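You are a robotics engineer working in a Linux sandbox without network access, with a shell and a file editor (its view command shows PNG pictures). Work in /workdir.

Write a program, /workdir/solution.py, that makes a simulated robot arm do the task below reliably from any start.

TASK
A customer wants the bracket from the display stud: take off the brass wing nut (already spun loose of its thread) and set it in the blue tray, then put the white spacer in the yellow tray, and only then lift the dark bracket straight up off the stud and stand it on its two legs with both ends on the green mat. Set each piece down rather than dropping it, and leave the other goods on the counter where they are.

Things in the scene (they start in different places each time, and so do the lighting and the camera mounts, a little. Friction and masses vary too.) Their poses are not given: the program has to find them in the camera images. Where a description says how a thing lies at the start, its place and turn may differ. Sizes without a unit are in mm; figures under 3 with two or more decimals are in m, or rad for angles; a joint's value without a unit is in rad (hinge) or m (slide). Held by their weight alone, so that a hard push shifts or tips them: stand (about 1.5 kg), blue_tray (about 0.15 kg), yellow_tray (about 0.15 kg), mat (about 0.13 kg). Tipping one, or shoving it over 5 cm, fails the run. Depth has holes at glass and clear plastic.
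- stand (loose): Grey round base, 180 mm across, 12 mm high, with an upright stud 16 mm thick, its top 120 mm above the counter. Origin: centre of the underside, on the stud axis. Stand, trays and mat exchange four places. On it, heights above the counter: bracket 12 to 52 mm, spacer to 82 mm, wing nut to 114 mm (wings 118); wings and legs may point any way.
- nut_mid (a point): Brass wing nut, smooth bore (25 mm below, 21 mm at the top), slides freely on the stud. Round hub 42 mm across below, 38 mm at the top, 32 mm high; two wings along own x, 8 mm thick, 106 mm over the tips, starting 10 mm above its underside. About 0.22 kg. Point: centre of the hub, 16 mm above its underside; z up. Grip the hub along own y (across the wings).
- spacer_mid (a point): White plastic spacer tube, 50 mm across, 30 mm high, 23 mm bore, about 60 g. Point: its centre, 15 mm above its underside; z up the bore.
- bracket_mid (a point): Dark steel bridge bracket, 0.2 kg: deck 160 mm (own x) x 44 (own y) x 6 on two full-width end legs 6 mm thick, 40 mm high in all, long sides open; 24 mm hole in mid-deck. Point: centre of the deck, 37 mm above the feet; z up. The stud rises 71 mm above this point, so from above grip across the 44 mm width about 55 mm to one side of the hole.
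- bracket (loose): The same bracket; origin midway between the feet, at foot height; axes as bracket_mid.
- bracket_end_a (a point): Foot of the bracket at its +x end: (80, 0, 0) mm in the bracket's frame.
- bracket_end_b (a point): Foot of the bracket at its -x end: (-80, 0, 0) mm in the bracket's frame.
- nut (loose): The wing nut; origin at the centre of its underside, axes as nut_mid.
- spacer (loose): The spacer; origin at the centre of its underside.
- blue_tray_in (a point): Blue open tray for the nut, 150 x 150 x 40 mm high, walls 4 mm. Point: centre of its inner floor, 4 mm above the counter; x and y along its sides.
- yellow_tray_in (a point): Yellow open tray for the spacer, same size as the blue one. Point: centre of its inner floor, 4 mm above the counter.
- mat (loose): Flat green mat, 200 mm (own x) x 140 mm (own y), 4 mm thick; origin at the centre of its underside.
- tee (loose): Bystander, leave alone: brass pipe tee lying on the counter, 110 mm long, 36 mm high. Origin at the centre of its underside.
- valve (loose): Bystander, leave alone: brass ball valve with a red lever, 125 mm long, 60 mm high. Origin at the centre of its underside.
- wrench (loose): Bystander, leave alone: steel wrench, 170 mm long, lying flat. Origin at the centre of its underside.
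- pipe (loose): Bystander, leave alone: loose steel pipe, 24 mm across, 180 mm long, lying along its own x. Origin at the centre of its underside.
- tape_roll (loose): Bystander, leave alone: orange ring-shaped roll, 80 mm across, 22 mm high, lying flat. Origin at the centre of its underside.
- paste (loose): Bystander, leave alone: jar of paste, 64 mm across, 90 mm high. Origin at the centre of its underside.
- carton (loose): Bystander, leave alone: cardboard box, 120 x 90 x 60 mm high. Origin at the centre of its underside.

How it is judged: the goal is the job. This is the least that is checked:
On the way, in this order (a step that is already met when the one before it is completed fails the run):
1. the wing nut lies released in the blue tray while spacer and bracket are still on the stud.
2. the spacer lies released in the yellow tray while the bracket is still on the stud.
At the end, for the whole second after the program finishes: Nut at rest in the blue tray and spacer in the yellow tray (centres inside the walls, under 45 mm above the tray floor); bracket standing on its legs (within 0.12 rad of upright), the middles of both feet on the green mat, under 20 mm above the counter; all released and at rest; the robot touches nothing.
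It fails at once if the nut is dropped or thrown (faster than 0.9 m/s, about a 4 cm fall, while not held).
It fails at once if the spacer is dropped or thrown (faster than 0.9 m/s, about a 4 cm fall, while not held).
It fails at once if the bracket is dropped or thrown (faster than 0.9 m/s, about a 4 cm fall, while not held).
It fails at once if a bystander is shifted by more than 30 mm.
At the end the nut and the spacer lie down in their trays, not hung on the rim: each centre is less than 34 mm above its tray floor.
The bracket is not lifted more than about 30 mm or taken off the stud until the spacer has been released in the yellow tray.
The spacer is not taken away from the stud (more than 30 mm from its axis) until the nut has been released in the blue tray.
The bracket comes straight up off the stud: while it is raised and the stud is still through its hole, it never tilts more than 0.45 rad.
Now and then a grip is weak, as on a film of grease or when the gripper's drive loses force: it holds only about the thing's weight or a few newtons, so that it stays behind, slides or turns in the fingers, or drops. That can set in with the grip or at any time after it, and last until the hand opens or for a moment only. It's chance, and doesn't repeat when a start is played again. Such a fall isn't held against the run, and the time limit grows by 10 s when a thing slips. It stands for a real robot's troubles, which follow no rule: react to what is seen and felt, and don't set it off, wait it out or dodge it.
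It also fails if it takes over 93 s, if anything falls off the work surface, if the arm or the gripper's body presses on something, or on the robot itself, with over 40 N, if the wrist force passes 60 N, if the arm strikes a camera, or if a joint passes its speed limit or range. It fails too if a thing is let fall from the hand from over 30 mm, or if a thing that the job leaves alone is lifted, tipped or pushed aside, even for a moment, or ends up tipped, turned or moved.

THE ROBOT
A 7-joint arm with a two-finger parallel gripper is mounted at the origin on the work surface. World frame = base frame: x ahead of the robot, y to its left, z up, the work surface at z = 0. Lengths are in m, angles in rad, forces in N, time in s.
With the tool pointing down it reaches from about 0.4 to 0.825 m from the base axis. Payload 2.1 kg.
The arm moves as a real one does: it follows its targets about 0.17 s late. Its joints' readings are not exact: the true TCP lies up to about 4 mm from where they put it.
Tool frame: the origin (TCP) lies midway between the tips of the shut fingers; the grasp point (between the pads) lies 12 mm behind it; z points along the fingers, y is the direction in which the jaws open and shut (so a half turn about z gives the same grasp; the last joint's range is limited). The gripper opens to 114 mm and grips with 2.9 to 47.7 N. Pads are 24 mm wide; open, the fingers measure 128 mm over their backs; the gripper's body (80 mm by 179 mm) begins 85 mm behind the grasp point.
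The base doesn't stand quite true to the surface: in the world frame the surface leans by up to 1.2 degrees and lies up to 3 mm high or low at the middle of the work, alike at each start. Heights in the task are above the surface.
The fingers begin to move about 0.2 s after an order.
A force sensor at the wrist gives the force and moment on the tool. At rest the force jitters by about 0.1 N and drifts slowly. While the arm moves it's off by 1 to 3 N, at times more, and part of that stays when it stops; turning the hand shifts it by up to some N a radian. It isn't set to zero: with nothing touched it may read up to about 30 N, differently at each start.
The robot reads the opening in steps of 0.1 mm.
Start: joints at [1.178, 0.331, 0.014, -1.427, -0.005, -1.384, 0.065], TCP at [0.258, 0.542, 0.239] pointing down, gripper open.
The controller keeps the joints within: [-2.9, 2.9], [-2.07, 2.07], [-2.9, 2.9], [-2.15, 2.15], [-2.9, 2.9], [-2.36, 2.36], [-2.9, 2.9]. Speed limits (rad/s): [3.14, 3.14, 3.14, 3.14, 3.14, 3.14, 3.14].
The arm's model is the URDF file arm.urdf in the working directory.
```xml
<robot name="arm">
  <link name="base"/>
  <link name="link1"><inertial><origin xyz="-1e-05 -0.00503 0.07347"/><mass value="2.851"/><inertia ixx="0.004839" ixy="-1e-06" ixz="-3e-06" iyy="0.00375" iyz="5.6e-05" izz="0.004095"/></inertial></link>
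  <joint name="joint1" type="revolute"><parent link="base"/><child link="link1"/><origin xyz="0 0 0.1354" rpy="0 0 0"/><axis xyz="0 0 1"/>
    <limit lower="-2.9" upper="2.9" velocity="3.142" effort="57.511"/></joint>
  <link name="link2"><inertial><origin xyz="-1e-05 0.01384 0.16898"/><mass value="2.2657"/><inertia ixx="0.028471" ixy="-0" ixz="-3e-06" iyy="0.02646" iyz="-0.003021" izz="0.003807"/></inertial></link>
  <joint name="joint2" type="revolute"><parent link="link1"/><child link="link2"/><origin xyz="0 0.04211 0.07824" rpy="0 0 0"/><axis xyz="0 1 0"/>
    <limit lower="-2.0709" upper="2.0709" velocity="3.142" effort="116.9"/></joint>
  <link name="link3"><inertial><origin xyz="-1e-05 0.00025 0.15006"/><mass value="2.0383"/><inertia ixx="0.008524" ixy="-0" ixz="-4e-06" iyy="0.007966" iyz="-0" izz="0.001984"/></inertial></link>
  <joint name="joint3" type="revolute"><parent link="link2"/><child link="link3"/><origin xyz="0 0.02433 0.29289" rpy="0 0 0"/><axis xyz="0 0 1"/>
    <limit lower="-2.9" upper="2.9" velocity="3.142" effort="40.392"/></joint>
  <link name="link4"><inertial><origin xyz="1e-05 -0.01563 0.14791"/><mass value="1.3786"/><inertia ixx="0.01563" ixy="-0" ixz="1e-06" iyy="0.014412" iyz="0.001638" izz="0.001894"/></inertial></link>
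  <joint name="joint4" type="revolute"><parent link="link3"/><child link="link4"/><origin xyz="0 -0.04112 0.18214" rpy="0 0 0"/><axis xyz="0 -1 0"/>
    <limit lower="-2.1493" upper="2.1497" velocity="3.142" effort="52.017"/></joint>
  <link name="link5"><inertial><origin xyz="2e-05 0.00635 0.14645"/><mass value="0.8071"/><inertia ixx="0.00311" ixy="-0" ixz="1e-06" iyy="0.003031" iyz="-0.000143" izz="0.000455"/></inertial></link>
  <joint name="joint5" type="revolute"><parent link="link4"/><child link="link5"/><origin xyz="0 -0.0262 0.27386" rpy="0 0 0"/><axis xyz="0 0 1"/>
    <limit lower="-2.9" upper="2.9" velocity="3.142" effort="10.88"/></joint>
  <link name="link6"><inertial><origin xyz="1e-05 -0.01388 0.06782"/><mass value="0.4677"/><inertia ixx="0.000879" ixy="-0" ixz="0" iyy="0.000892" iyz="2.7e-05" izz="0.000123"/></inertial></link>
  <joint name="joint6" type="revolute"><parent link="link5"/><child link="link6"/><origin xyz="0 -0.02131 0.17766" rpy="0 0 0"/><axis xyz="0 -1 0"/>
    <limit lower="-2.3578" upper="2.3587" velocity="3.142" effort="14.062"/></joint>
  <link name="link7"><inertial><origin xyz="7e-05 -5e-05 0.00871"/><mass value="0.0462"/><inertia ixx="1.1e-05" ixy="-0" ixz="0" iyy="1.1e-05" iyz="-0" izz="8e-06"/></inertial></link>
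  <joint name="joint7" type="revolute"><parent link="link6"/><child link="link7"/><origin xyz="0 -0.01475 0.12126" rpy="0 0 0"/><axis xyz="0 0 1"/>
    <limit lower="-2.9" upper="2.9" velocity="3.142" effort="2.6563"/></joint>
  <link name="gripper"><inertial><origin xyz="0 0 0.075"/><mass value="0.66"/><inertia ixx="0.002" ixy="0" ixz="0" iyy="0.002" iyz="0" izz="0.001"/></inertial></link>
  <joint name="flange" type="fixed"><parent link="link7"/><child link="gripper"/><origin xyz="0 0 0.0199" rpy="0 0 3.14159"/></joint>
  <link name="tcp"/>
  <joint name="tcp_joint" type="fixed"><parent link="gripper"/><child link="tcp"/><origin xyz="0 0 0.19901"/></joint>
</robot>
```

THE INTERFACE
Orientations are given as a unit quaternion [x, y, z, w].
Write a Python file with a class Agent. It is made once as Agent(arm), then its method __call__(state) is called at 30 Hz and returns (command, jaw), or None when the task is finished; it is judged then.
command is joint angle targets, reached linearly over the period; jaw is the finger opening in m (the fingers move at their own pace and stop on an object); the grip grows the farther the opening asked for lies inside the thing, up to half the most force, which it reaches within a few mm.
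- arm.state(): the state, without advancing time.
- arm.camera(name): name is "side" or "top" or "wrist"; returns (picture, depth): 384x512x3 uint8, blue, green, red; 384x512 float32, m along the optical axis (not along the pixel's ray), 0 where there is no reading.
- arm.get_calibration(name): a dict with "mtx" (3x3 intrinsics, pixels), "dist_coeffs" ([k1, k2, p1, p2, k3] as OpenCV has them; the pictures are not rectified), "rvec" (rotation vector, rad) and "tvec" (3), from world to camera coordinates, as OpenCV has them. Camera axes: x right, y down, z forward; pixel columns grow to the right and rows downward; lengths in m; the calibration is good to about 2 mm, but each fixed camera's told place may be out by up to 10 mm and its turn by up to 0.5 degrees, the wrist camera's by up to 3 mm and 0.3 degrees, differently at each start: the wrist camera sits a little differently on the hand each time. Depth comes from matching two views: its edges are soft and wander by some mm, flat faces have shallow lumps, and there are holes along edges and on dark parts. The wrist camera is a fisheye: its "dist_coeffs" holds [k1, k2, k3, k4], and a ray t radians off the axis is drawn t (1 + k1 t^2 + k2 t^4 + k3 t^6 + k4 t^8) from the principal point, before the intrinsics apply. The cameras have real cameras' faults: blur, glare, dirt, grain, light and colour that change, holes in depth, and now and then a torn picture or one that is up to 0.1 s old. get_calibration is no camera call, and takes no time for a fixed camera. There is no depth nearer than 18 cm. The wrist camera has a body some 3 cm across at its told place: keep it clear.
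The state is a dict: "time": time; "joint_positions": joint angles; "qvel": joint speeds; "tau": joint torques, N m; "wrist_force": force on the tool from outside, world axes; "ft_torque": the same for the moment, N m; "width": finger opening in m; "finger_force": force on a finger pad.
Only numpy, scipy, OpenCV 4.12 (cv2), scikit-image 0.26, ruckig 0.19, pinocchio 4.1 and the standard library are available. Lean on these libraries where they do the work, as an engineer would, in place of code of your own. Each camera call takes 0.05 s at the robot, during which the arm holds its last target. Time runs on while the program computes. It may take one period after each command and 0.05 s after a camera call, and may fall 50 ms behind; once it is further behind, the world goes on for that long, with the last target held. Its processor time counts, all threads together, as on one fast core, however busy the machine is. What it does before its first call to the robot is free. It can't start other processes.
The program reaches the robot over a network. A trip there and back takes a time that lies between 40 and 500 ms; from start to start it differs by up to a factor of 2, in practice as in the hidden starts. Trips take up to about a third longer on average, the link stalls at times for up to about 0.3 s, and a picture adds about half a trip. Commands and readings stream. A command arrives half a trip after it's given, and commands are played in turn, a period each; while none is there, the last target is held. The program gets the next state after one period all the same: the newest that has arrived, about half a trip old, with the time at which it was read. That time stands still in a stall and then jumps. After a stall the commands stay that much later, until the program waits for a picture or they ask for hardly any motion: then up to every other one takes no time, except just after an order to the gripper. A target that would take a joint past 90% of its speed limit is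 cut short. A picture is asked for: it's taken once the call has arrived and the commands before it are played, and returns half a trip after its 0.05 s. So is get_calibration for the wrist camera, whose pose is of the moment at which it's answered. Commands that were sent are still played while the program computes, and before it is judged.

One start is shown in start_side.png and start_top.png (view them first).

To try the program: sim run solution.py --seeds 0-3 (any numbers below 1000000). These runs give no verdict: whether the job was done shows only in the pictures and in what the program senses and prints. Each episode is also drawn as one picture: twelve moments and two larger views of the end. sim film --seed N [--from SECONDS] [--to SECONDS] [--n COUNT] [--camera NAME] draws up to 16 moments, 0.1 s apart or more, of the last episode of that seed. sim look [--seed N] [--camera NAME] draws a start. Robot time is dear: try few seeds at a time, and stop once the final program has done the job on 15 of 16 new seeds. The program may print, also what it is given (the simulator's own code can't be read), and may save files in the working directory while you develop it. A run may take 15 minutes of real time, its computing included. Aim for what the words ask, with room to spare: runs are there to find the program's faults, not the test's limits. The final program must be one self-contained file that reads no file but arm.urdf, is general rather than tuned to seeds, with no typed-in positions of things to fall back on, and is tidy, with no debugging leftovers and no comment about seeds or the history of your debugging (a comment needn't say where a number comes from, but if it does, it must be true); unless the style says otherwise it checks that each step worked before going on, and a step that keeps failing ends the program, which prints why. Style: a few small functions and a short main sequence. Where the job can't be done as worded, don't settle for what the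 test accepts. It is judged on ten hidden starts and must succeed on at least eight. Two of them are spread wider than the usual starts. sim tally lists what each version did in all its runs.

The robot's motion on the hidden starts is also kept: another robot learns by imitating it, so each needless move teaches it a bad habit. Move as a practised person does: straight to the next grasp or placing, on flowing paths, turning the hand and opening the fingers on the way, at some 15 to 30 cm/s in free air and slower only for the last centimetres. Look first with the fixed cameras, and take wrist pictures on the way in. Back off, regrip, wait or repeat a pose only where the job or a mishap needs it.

View /workdir/start_side.png

View /workdir/start_top.png

```bash
cd /workdir; ls -la; sim --help; nproc; python3 --version; cat arm.urdf | head -50
```

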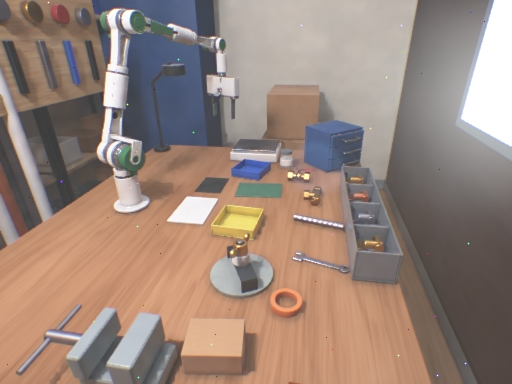

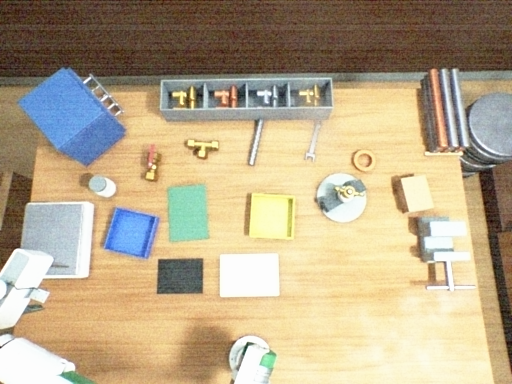

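```text
total 548
drwxr-xr-x  3 agent agent   4096 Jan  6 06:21 .
drwxr-xr-x 23 root  root    4096 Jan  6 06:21 ..
-rw-r--r--  1 agent agent   3466 Jan  1  1970 arm.urdf
drwxr-xr-x  2 agent agent   4096 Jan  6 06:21 pics
-rw-r--r--  1 agent agent 213271 Jan  1  1970 start_side.png
-rw-r--r--  1 agent agent 324909 Jan  1  1970 start_top.png
usage: sim [-h] {run,look,film,tally} ...

positional arguments:
  {run,look,film,tally}

options:
  -h, --help            show this help message and exit
4
Python 3.13.15
<robot name="arm">
  <link name="base"/>
  <link name="link1"><inertial><origin xyz="-1e-05 -0.00503 0.07347"/><mass value="2.851"/><inertia ixx="0.004839" ixy="-1e-06" ixz="-3e-06" iyy="0.00375" iyz="5.6e-05" izz="0.004095"/></inertial></link>
  <joint name="joint1" type="revolute"><parent link="base"/><child link="link1"/><origin xyz="0 0 0.1354" rpy="0 0 0"/><axis xyz="0 0 1"/>
    <limit lower="-2.9" upper="2.9" velocity="3.142" effort="57.511"/></joint>
  <link name="link2"><inertial><origin xyz="-1e-05 0.01384 0.16898"/><mass value="2.2657"/><inertia ixx="0.028471" ixy="-0" ixz="-3e-06" iyy="0.02646" iyz="-0.003021" izz="0.003807"/></inertial></link>
  <joint name="joint2" type="revolute"><parent link="link1"/><child link="link2"/><origin xyz="0 0.04211 0.07824" rpy="0 0 0"/><axis xyz="0 1 0"/>
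    <limit lower="-2.0709" upper="2.0709" velocity="3.142" effort="116.9"/></joint>
  <link name="link3"><inertial><origin xyz="-1e-05 0.00025 0.15006"/><mass value="2.0383"/><inertia ixx="0.008524" ixy="-0" ixz="-4e-06" iyy="0.007966" iyz="-0" izz="0.001984"/></inertial></link>
  <joint name="joint3" type="revolute"><parent link="link2"/><child link="link3"/><origin xyz="0 0.02433 0.29289" rpy="0 0 0"/><axis xyz="0 0 1"/>
    <limit lower="-2.9" upper="2.9" velocity="3.142" effort="40.392"/></joint>
  <link name="link4"><inertial><origin xyz="1e-05 -0.01563 0.14791"/><mass value="1.3786"/><inertia ixx="0.01563" ixy="-0" ixz="1e-06" iyy="0.014412" iyz="0.001638" izz="0.001894"/></inertial></link>
  <joint name="joint4" type="revolute"><parent link="link3"/><child link="link4"/><origin xyz="0 -0.04112 0.18214" rpy="0 0 0"/><axis xyz="0 -1 0"/>
    <limit lower="-2.1493" upper="2.1497" velocity="3.142" effort="52.017"/></joint>
  <link name="link5"><inertial><origin xyz="2e-05 0.00635 0.14645"/><mass value="0.8071"/><inertia ixx="0.00311" ixy="-0" ixz="1e-06" iyy="0.003031" iyz="-0.000143" izz="0.000455"/></inertial></link>
  <joint name="joint5" type="revolute"><parent link="link4"/><child link="link5"/><origin xyz="0 -0.0262 0.27386" rpy="0 0 0"/><axis xyz="0 0 1"/>
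    <limit lower="-2.9" upper="2.9" velocity="3.142" effort="10.88"/></joint>
  <link name="link6"><inertial><origin xyz="1e-05 -0.01388 0.06782"/><mass value="0.4677"/><inertia ixx="0.000879" ixy="-0" ixz="0" iyy="0.000892" iyz="2.7e-05" izz="0.000123"/></inertial></link>
  <joint name="joint6" type="revolute"><parent link="link5"/><child link="link6"/><origin xyz="0 -0.02131 0.17766" rpy="0 0 0"/><axis xyz="0 -1 0"/>
    <limit lower="-2.3578" upper="2.3587" velocity="3.142" effort="14.062"/></joint>
  <link name="link7"><inertial><origin xyz="7e-05 -5e-05 0.00871"/><mass value="0.0462"/><inertia ixx="1.1e-05" ixy="-0" ixz="0" iyy="1.1e-05" iyz="-0" izz="8e-06"/></inertial></link>
  <joint name="joint7" type="revolute"><parent link="link6"/><child link="link7"/><origin xyz="0 -0.01475 0.12126" rpy="0 0 0"/><axis xyz="0 0 1"/>
    <limit lower="-2.9" upper="2.9" velocity="3.142" effort="2.6563"/></joint>
  <link name="gripper"><inertial><origin xyz="0 0 0.075"/><mass value="0.66"/><inertia ixx="0.002" ixy="0" ixz="0" iyy="0.002" iyz="0" izz="0.001"/></inertial></link>
  <joint name="flange" type="fixed"><parent link="link7"/><child link="gripper"/><origin xyz="0 0 0.0199" rpy="0 0 3.14159"/></joint>
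  <link name="tcp"/>
  <joint name="tcp_joint" type="fixed"><parent link="gripper"/><child link="tcp"/><origin xyz="0 0 0.19901"/></joint>
</robot>
```

```bash
cd /workdir; for c in run look film tally; do sim $c --help; done; ls pics; for s in 1 2 3; do sim look --seed $s --camera top; done; sim look --seed 1 --camera wrist; ls pics
```

```text
usage: sim run [-h] [--seeds SEEDS] [--film] program

positional arguments:
  program

options:
  -h, --help     show this help message and exit
  --seeds SEEDS
  --film
usage: sim look [-h] [--seed SEED] [--camera CAMERA]

options:
  -h, --help       show this help message and exit
  --seed SEED
  --camera CAMERA
usage: sim film [-h] [--seed SEED] [--from START] [--to STOP] [--n N]
                [--camera CAMERA]

options:
  -h, --help       show this help message and exit
  --seed SEED
  --from START
  --to STOP
  --n N
  --camera CAMERA
usage: sim tally [-h] [program]

positional arguments:
  program

options:
  -h, --help  show this help message and exit
picture: /workdir/pics/look_1.png
picture: /workdir/pics/look_2.png
picture: /workdir/pics/look_3.png
picture: /workdir/pics/look_4.png
look_1.png
look_2.png
look_3.png
look_4.png
```

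```bash
cd /workdir; python3 -c "
import cv2,numpy as np
a=[cv2.imread(f'pics/look_{i}.png') for i in range(1,5)]
print([x.shape for x in a])
a=[cv2.resize(x,(768,576)) for x in a]
cv2.imwrite('m.png',np.vstack([np.hstack(a[:2]),np.hstack(a[2:])]))"
```

View /workdir/m.png

```text
[(384, 512, 3), (384, 512, 3), (384, 512, 3), (384, 512, 3)]
```

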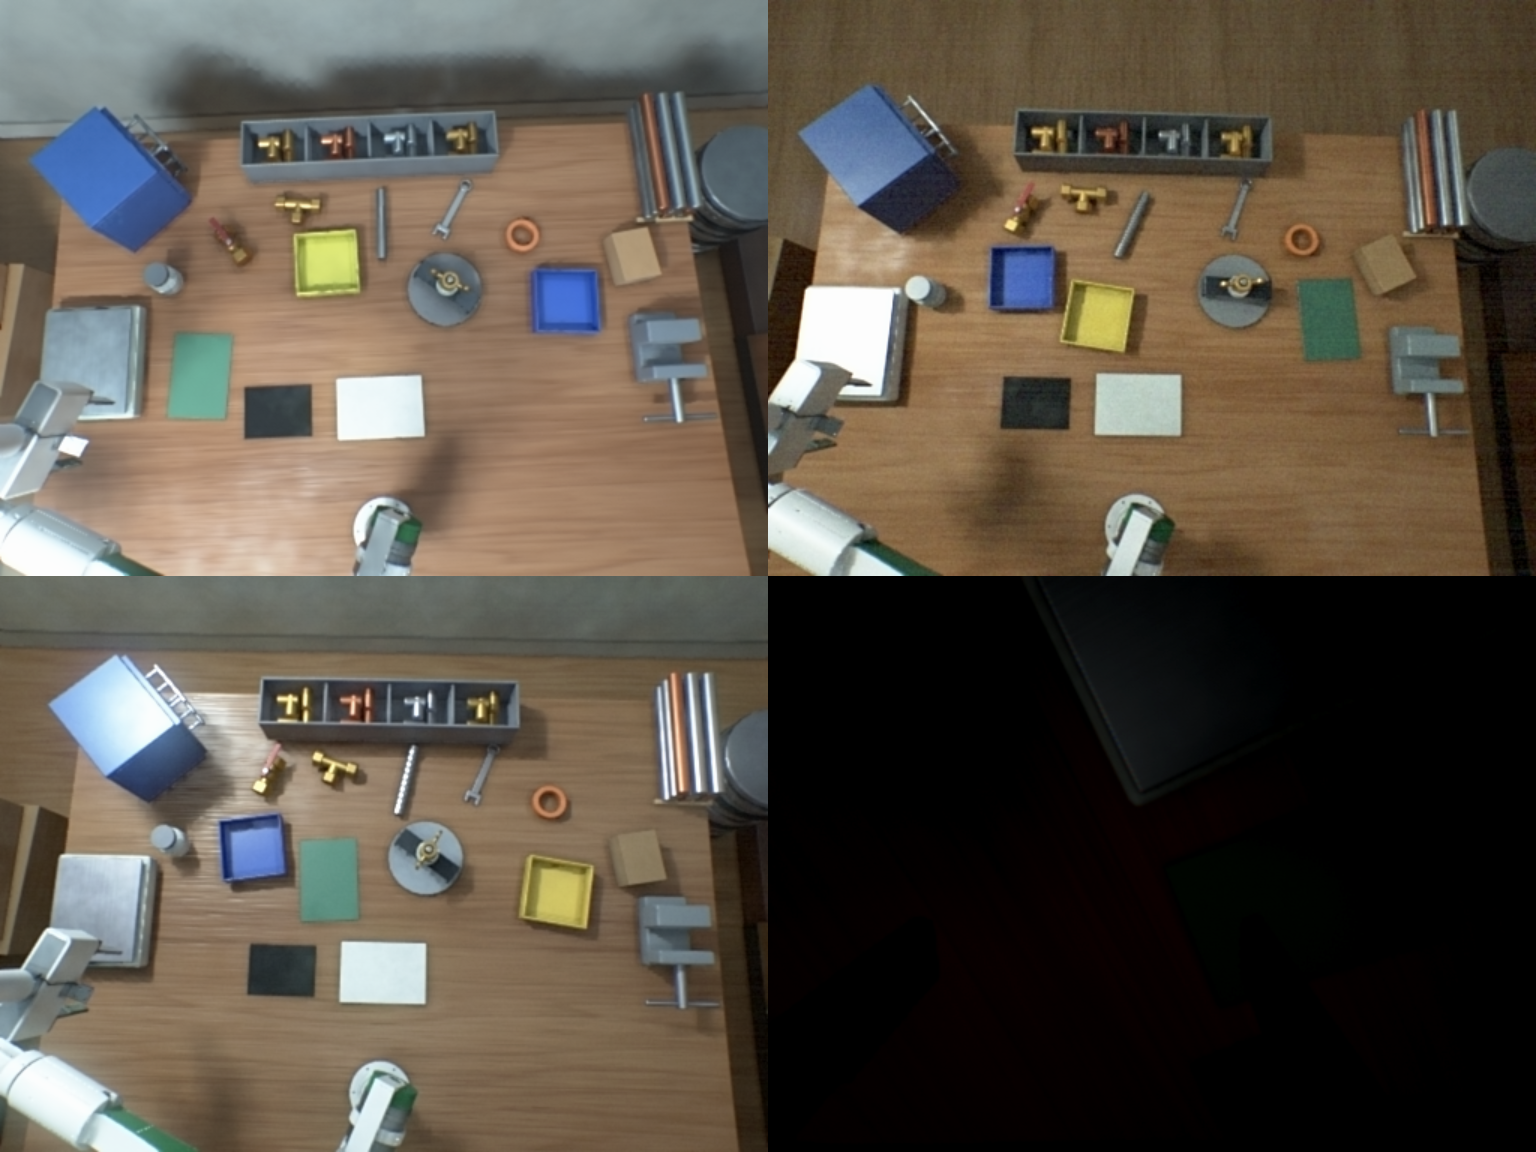

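```bash
cd /workdir; mkdir -p data; cat > cap.py <<'E'
import numpy as np, pickle, time, os
class Agent:
    def __init__(s, arm):
        s.arm=arm; s.n=0
    def __call__(s, st):
        a=s.arm
        if s.n==0:
            D={}
            print(st)
            for c in ['top','side','wrist','top','wrist']:
                t0=a.state()['time']; im,d=a.camera(c); t1=a.state()['time']; k=a.get_calibration(c); t2=a.state()['time']
                D.setdefault(c,[]).append((im,d,k,a.state())); print(c,t0,t1,t2,im.mean())
            pickle.dump(D,open(f'data/cap_{time.time():.3f}.pkl','wb'))
            for c in D: print(c,D[c][0][2])
        s.n+=1
        if s.n>3: return None
        print(st['time'])
        return st['joint_positions'],0.114
E
sim run cap.py --seeds 0-3; ls data
```

```text
seed 0: ran (2.07 s)
  peaks (forces smoothed over 0.04 s; joint_speed as a share of its limit): {'wrist_N': 0.19, 'joint_speed': 0.0}
  printed:
    {'time': 0.0, 'joint_positions': array([ 1.17741882e+00,  3.34750878e-01,  1.72360791e-02, -1.43148766e+00,
           -2.55021654e-04, -1.38031691e+00,  6.52043051e-02]), 'qvel': array([-0.00358158,  0.00215081, -0.00254859, -0.00449344,  0.00543272,
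            0.00158102,  0.00113833]), 'tau': array([ -0.02221742, -19.44024908,  -0.88959473,  10.0358953 ,
            -0.37069226,  -0.02820035,   0.05215039]), 'wrist_force': array([  5.4731752 ,  10.6882066 , -17.91351104]), 'ft_torque': array([ 0.24575607, -0.3242512 , -0.12045409]), 'finger_force': 0.0, 'width': 0.11357800000000001}
    top 0.0 0.1 0.1 105.23245239257812
    side 0.1 0.2083 0.2083 139.16887919108072
    wrist 0.2083 0.3167 0.3583 110.01109144422743
    top 0.3583 0.4667 0.4667 141.42764282226562
    wrist 0.4667 0.5917 0.6333 109.96700371636285
    top {'mtx': array([[340.928,   0.   , 255.5  ],
           [  0.   , 340.928, 191.5  ],
           [  0.   ,   0.   ,   1.   ]]), 'dist_coeffs': array([-0.05,  0.06,  0.  ,  0.  ,  0.  ]), 'rvec': array([ 2.1062452 , -2.1289667 ,  0.19959357]), 'tvec': array([-0.02129291,  0.54558456,  1.12520171])}
    side {'mtx': array([[312.04 ,   0.   , 257.044],
           [  0.   , 311.728, 192.276],
           [  0.   ,   0.   ,   1.   ]]), 'dist_coeffs': array([-5.334e-02,  6.130e-02,  9.000e-05,  2.300e-04, -2.032e-02]), 'rvec': array([ 2.02613958,  0.19045279, -0.10292208]), 'tvec': array([-0.52483661,  0.0194035 ,  1.28329015])}
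    wrist {'mtx': array([[338.72      ,   0.        , 255.5       ],
           [  0.        , 339.57333333, 191.5       ],
           [  0.        ,   0.        ,   1.        ]]), 'dist_coeffs': array([ 0.36997,  1.08953, -2.08584,  0.91086]), 'rvec': array([-2.80105425,  0.62863093,  0.09432861]), 'tvec': array([-0.01827429,  0.54261315,  0.58228923])}
    0.0
    0.6667
    0.7
seed 1: ran (2.1 s)
  peaks (forces smoothed over 0.04 s; joint_speed as a share of its limit): {'wrist_N': 0.19, 'joint_speed': 0.0}
  printed:
    {'time': 0.0, 'joint_positions': array([ 1.17742638e+00,  3.34757800e-01,  1.72255444e-02, -1.43149518e+00,
           -2.52887739e-04, -1.38029693e+00,  6.51893740e-02]), 'qvel': array([-0.00314078,  0.00327027,  0.00320245, -0.00188571,  0.0058111 ,
           -0.00070706,  0.00200193]), 'tau': array([-1.46299027e-02, -1.93837908e+01, -8.62453164e-01,  1.01031026e+01,
           -3.20399919e-01, -6.51641045e-03,  5.12664093e-02]), 'wrist_force': array([  1.63827618, -10.06905291,  -4.61599455]), 'ft_torque': array([-0.10594114,  0.03419768, -0.12988471]), 'finger_force': 0.0, 'width': 0.11357800000000001}
    top 0.0 0.1 0.1 123.03489854600694
    side 0.1 0.2167 0.2167 167.88576083713107
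    wrist 0.2167 0.3333 0.3667 1.5899759928385417
    top 0.3667 0.4917 0.4917 105.1800028483073
    wrist 0.4917 0.6083 0.6583 1.5866614447699652
    top {'mtx': array([[340.928,   0.   , 255.5  ],
           [  0.   , 340.928, 191.5  ],
           [  0.   ,   0.   ,   1.   ]]), 'dist_coeffs': array([-0.05,  0.06,  0.  ,  0.  ,  0.  ]), 'rvec': array([ 2.06198161, -2.15413425,  0.19701057]), 'tvec': array([0.01623795, 0.53633353, 1.14255815])}
    side {'mtx': array([[312.04 ,   0.   , 257.044],
           [  0.   , 311.728, 192.276],
           [  0.   ,   0.   ,   1.   ]]), 'dist_coeffs': array([-5.334e-02,  6.130e-02,  9.000e-05,  2.300e-04, -2.032e-02]), 'rvec': array([ 2.04687896,  0.15324182, -0.12476107]), 'tvec': array([-0.5264653 ,  0.03732652,  1.27809138])}
    wrist {'mtx': array([[338.72      ,   0.        , 255.5       ],
           [  0.        , 339.57333333, 191.5       ],
           [  0.        ,   0.        ,   1.        ]]), 'dist_coeffs': array([ 0.36997,  1.08953, -2.08584,  0.91086]), 'rvec': array([-2.80106519,  0.6286326 ,  0.0943228 ]), 'tvec': array([-0.01827247,  0.54262137,  0.58228638])}
    0.0
    0.6917
    0.725
seed 2: ran (2.25 s)
  peaks (forces smoothed over 0.04 s; joint_speed as a share of its limit): {'wrist_N': 0.19, 'joint_speed': 0.0}
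  printed:
    {'time': 0.0, 'joint_positions': array([ 1.17743654e+00,  3.34758059e-01,  1.72304028e-02, -1.43148836e+00,
           -2.61106320e-04, -1.38029087e+00,  6.51944083e-02]), 'qvel': array([ 0.00131186,  0.00447297,  0.00175432, -0.00669101,  0.00543899,
           -0.00224512,  0.00107015]), 'tau': array([-2.32359448e-02, -1.94356131e+01, -9.46834558e-01,  1.00352795e+01,
           -3.55224903e-01, -2.43686088e-02, -8.91818374e-03]), 'wrist_force': array([ -0.40770635,  -3.93586549, -15.34086894]), 'ft_torque': array([ 0.15425308,  0.20405293, -0.05786011]), 'finger_force': 0.0, 'width': 0.11357800000000001}
    top 0.0 0.1167 0.1167 92.47075059678819
    side 0.1167 0.2583 0.2583 135.59779696994357
    wrist 0.2583 0.3917 0.45 101.07650417751736
    top 0.45 0.5917 0.5917 91.99160427517361
    wrist 0.5917 0.7333 0.7917 101.07677544487848
    top {'mtx': array([[340.928,   0.   , 255.5  ],
           [  0.   , 340.928, 191.5  ],
           [  0.   ,   0.   ,   1.   ]]), 'dist_coeffs': array([-0.05,  0.06,  0.  ,  0.  ,  0.  ]), 'rvec': array([ 2.14136963, -2.10828886,  0.23088884]), 'tvec': array([-0.03329788,  0.54924109,  1.15053709])}
    side {'mtx': array([[312.04 ,   0.   , 257.044],
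           [  0.   , 311.728, 192.276],
           [  0.   ,   0.   ,   1.   ]]), 'dist_coeffs': array([-5.334e-02,  6.130e-02,  9.000e-05,  2.300e-04, -2.032e-02]), 'rvec': array([ 2.06800338,  0.19269714, -0.08677419]), 'tvec': array([-0.53841051,  0.00517036,  1.27818576])}
    wrist {'mtx': array([[338.72      ,   0.        , 255.5       ],
           [  0.        , 339.57333333, 191.5       ],
           [  0.        ,   0.        ,   1.        ]]), 'dist_coeffs': array([ 0.36997,  1.08953, -2.08584,  0.91086]), 'rvec': array([-2.80104492,  0.62863192,  0.09432711]), 'tvec': array([-0.01826882,  0.54260946,  0.58228727])}
    0.0
    0.8167
    0.8583
seed 3: ran (2.07 s)
  peaks (forces smoothed over 0.04 s; joint_speed as a share of its limit): {'wrist_N': 0.19, 'joint_speed': 0.0}
  printed:
    {'time': 0.0, 'joint_positions': array([ 1.17742922e+00,  3.34756700e-01,  1.72228579e-02, -1.43148922e+00,
           -2.42720844e-04, -1.38030091e+00,  6.51967903e-02]), 'qvel': array([-0.0002616 ,  0.00506789, -0.00064701, -0.00598917,  0.00397858,
           -0.00482923,  0.00067705]), 'tau': array([ 3.40839464e-02, -1.94115035e+01, -9.17358302e-01,  9.98371877e+00,
           -3.56692716e-01,  8.40120555e-03,  6.30494981e-02]), 'wrist_force': array([ 5.00831015, -0.08974133,  0.33176201]), 'ft_torque': array([-0.00149729, -0.06937986, -0.03864012]), 'finger_force': 0.0, 'width': 0.11357800000000001}
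    top 0.0 0.0917 0.0917 116.2981465657552
    side 0.0917 0.2083 0.2083 135.59071689181857
    wrist 0.2083 0.3167 0.3583 34.88673400878906
    top 0.3583 0.475 0.475 109.38398742675781
    wrist 0.475 0.5833 0.625 34.88890414767795
    top {'mtx': array([[340.928,   0.   , 255.5  ],
           [  0.   , 340.928, 191.5  ],
           [  0.   ,   0.   ,   1.   ]]), 'dist_coeffs': array([-0.05,  0.06,  0.  ,  0.  ,  0.  ]), 'rvec': array([ 2.15172367, -2.1042429 ,  0.1633512 ]), 'tvec': array([-0.0147014 ,  0.5246432 ,  1.16593639])}
    side {'mtx': array([[312.04 ,   0.   , 257.044],
           [  0.   , 311.728, 192.276],
           [  0.   ,   0.   ,   1.   ]]), 'dist_coeffs': array([-5.334e-02,  6.130e-02,  9.000e-05,  2.300e-04, -2.032e-02]), 'rvec': array([ 2.03772508,  0.18804195, -0.09715273]), 'tvec': array([-0.51585701,  0.02145989,  1.25470765])}
    wrist {'mtx': array([[338.72      ,   0.        , 255.5       ],
           [  0.        , 339.57333333, 191.5       ],
           [  0.        ,   0.        ,   1.        ]]), 'dist_coeffs': array([ 0.36997,  1.08953, -2.08584,  0.91086]), 'rvec': array([-2.80105425,  0.62863093,  0.09432861]), 'tvec': array([-0.01827202,  0.54261315,  0.58228979])}
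    0.0
    0.6583
    0.6917
seed 0 drawn, picture: /workdir/pics/film_4_0.png
seed 1 drawn, picture: /workdir/pics/film_4_1.png
seed 2 drawn, picture: /workdir/pics/film_4_2.png
seed 3 drawn, picture: /workdir/pics/film_4_3.png
4 run
cap_1799216568.784.pkl
cap_1799216569.720.pkl
cap_1799216570.114.pkl
cap_1799216572.454.pkl
```

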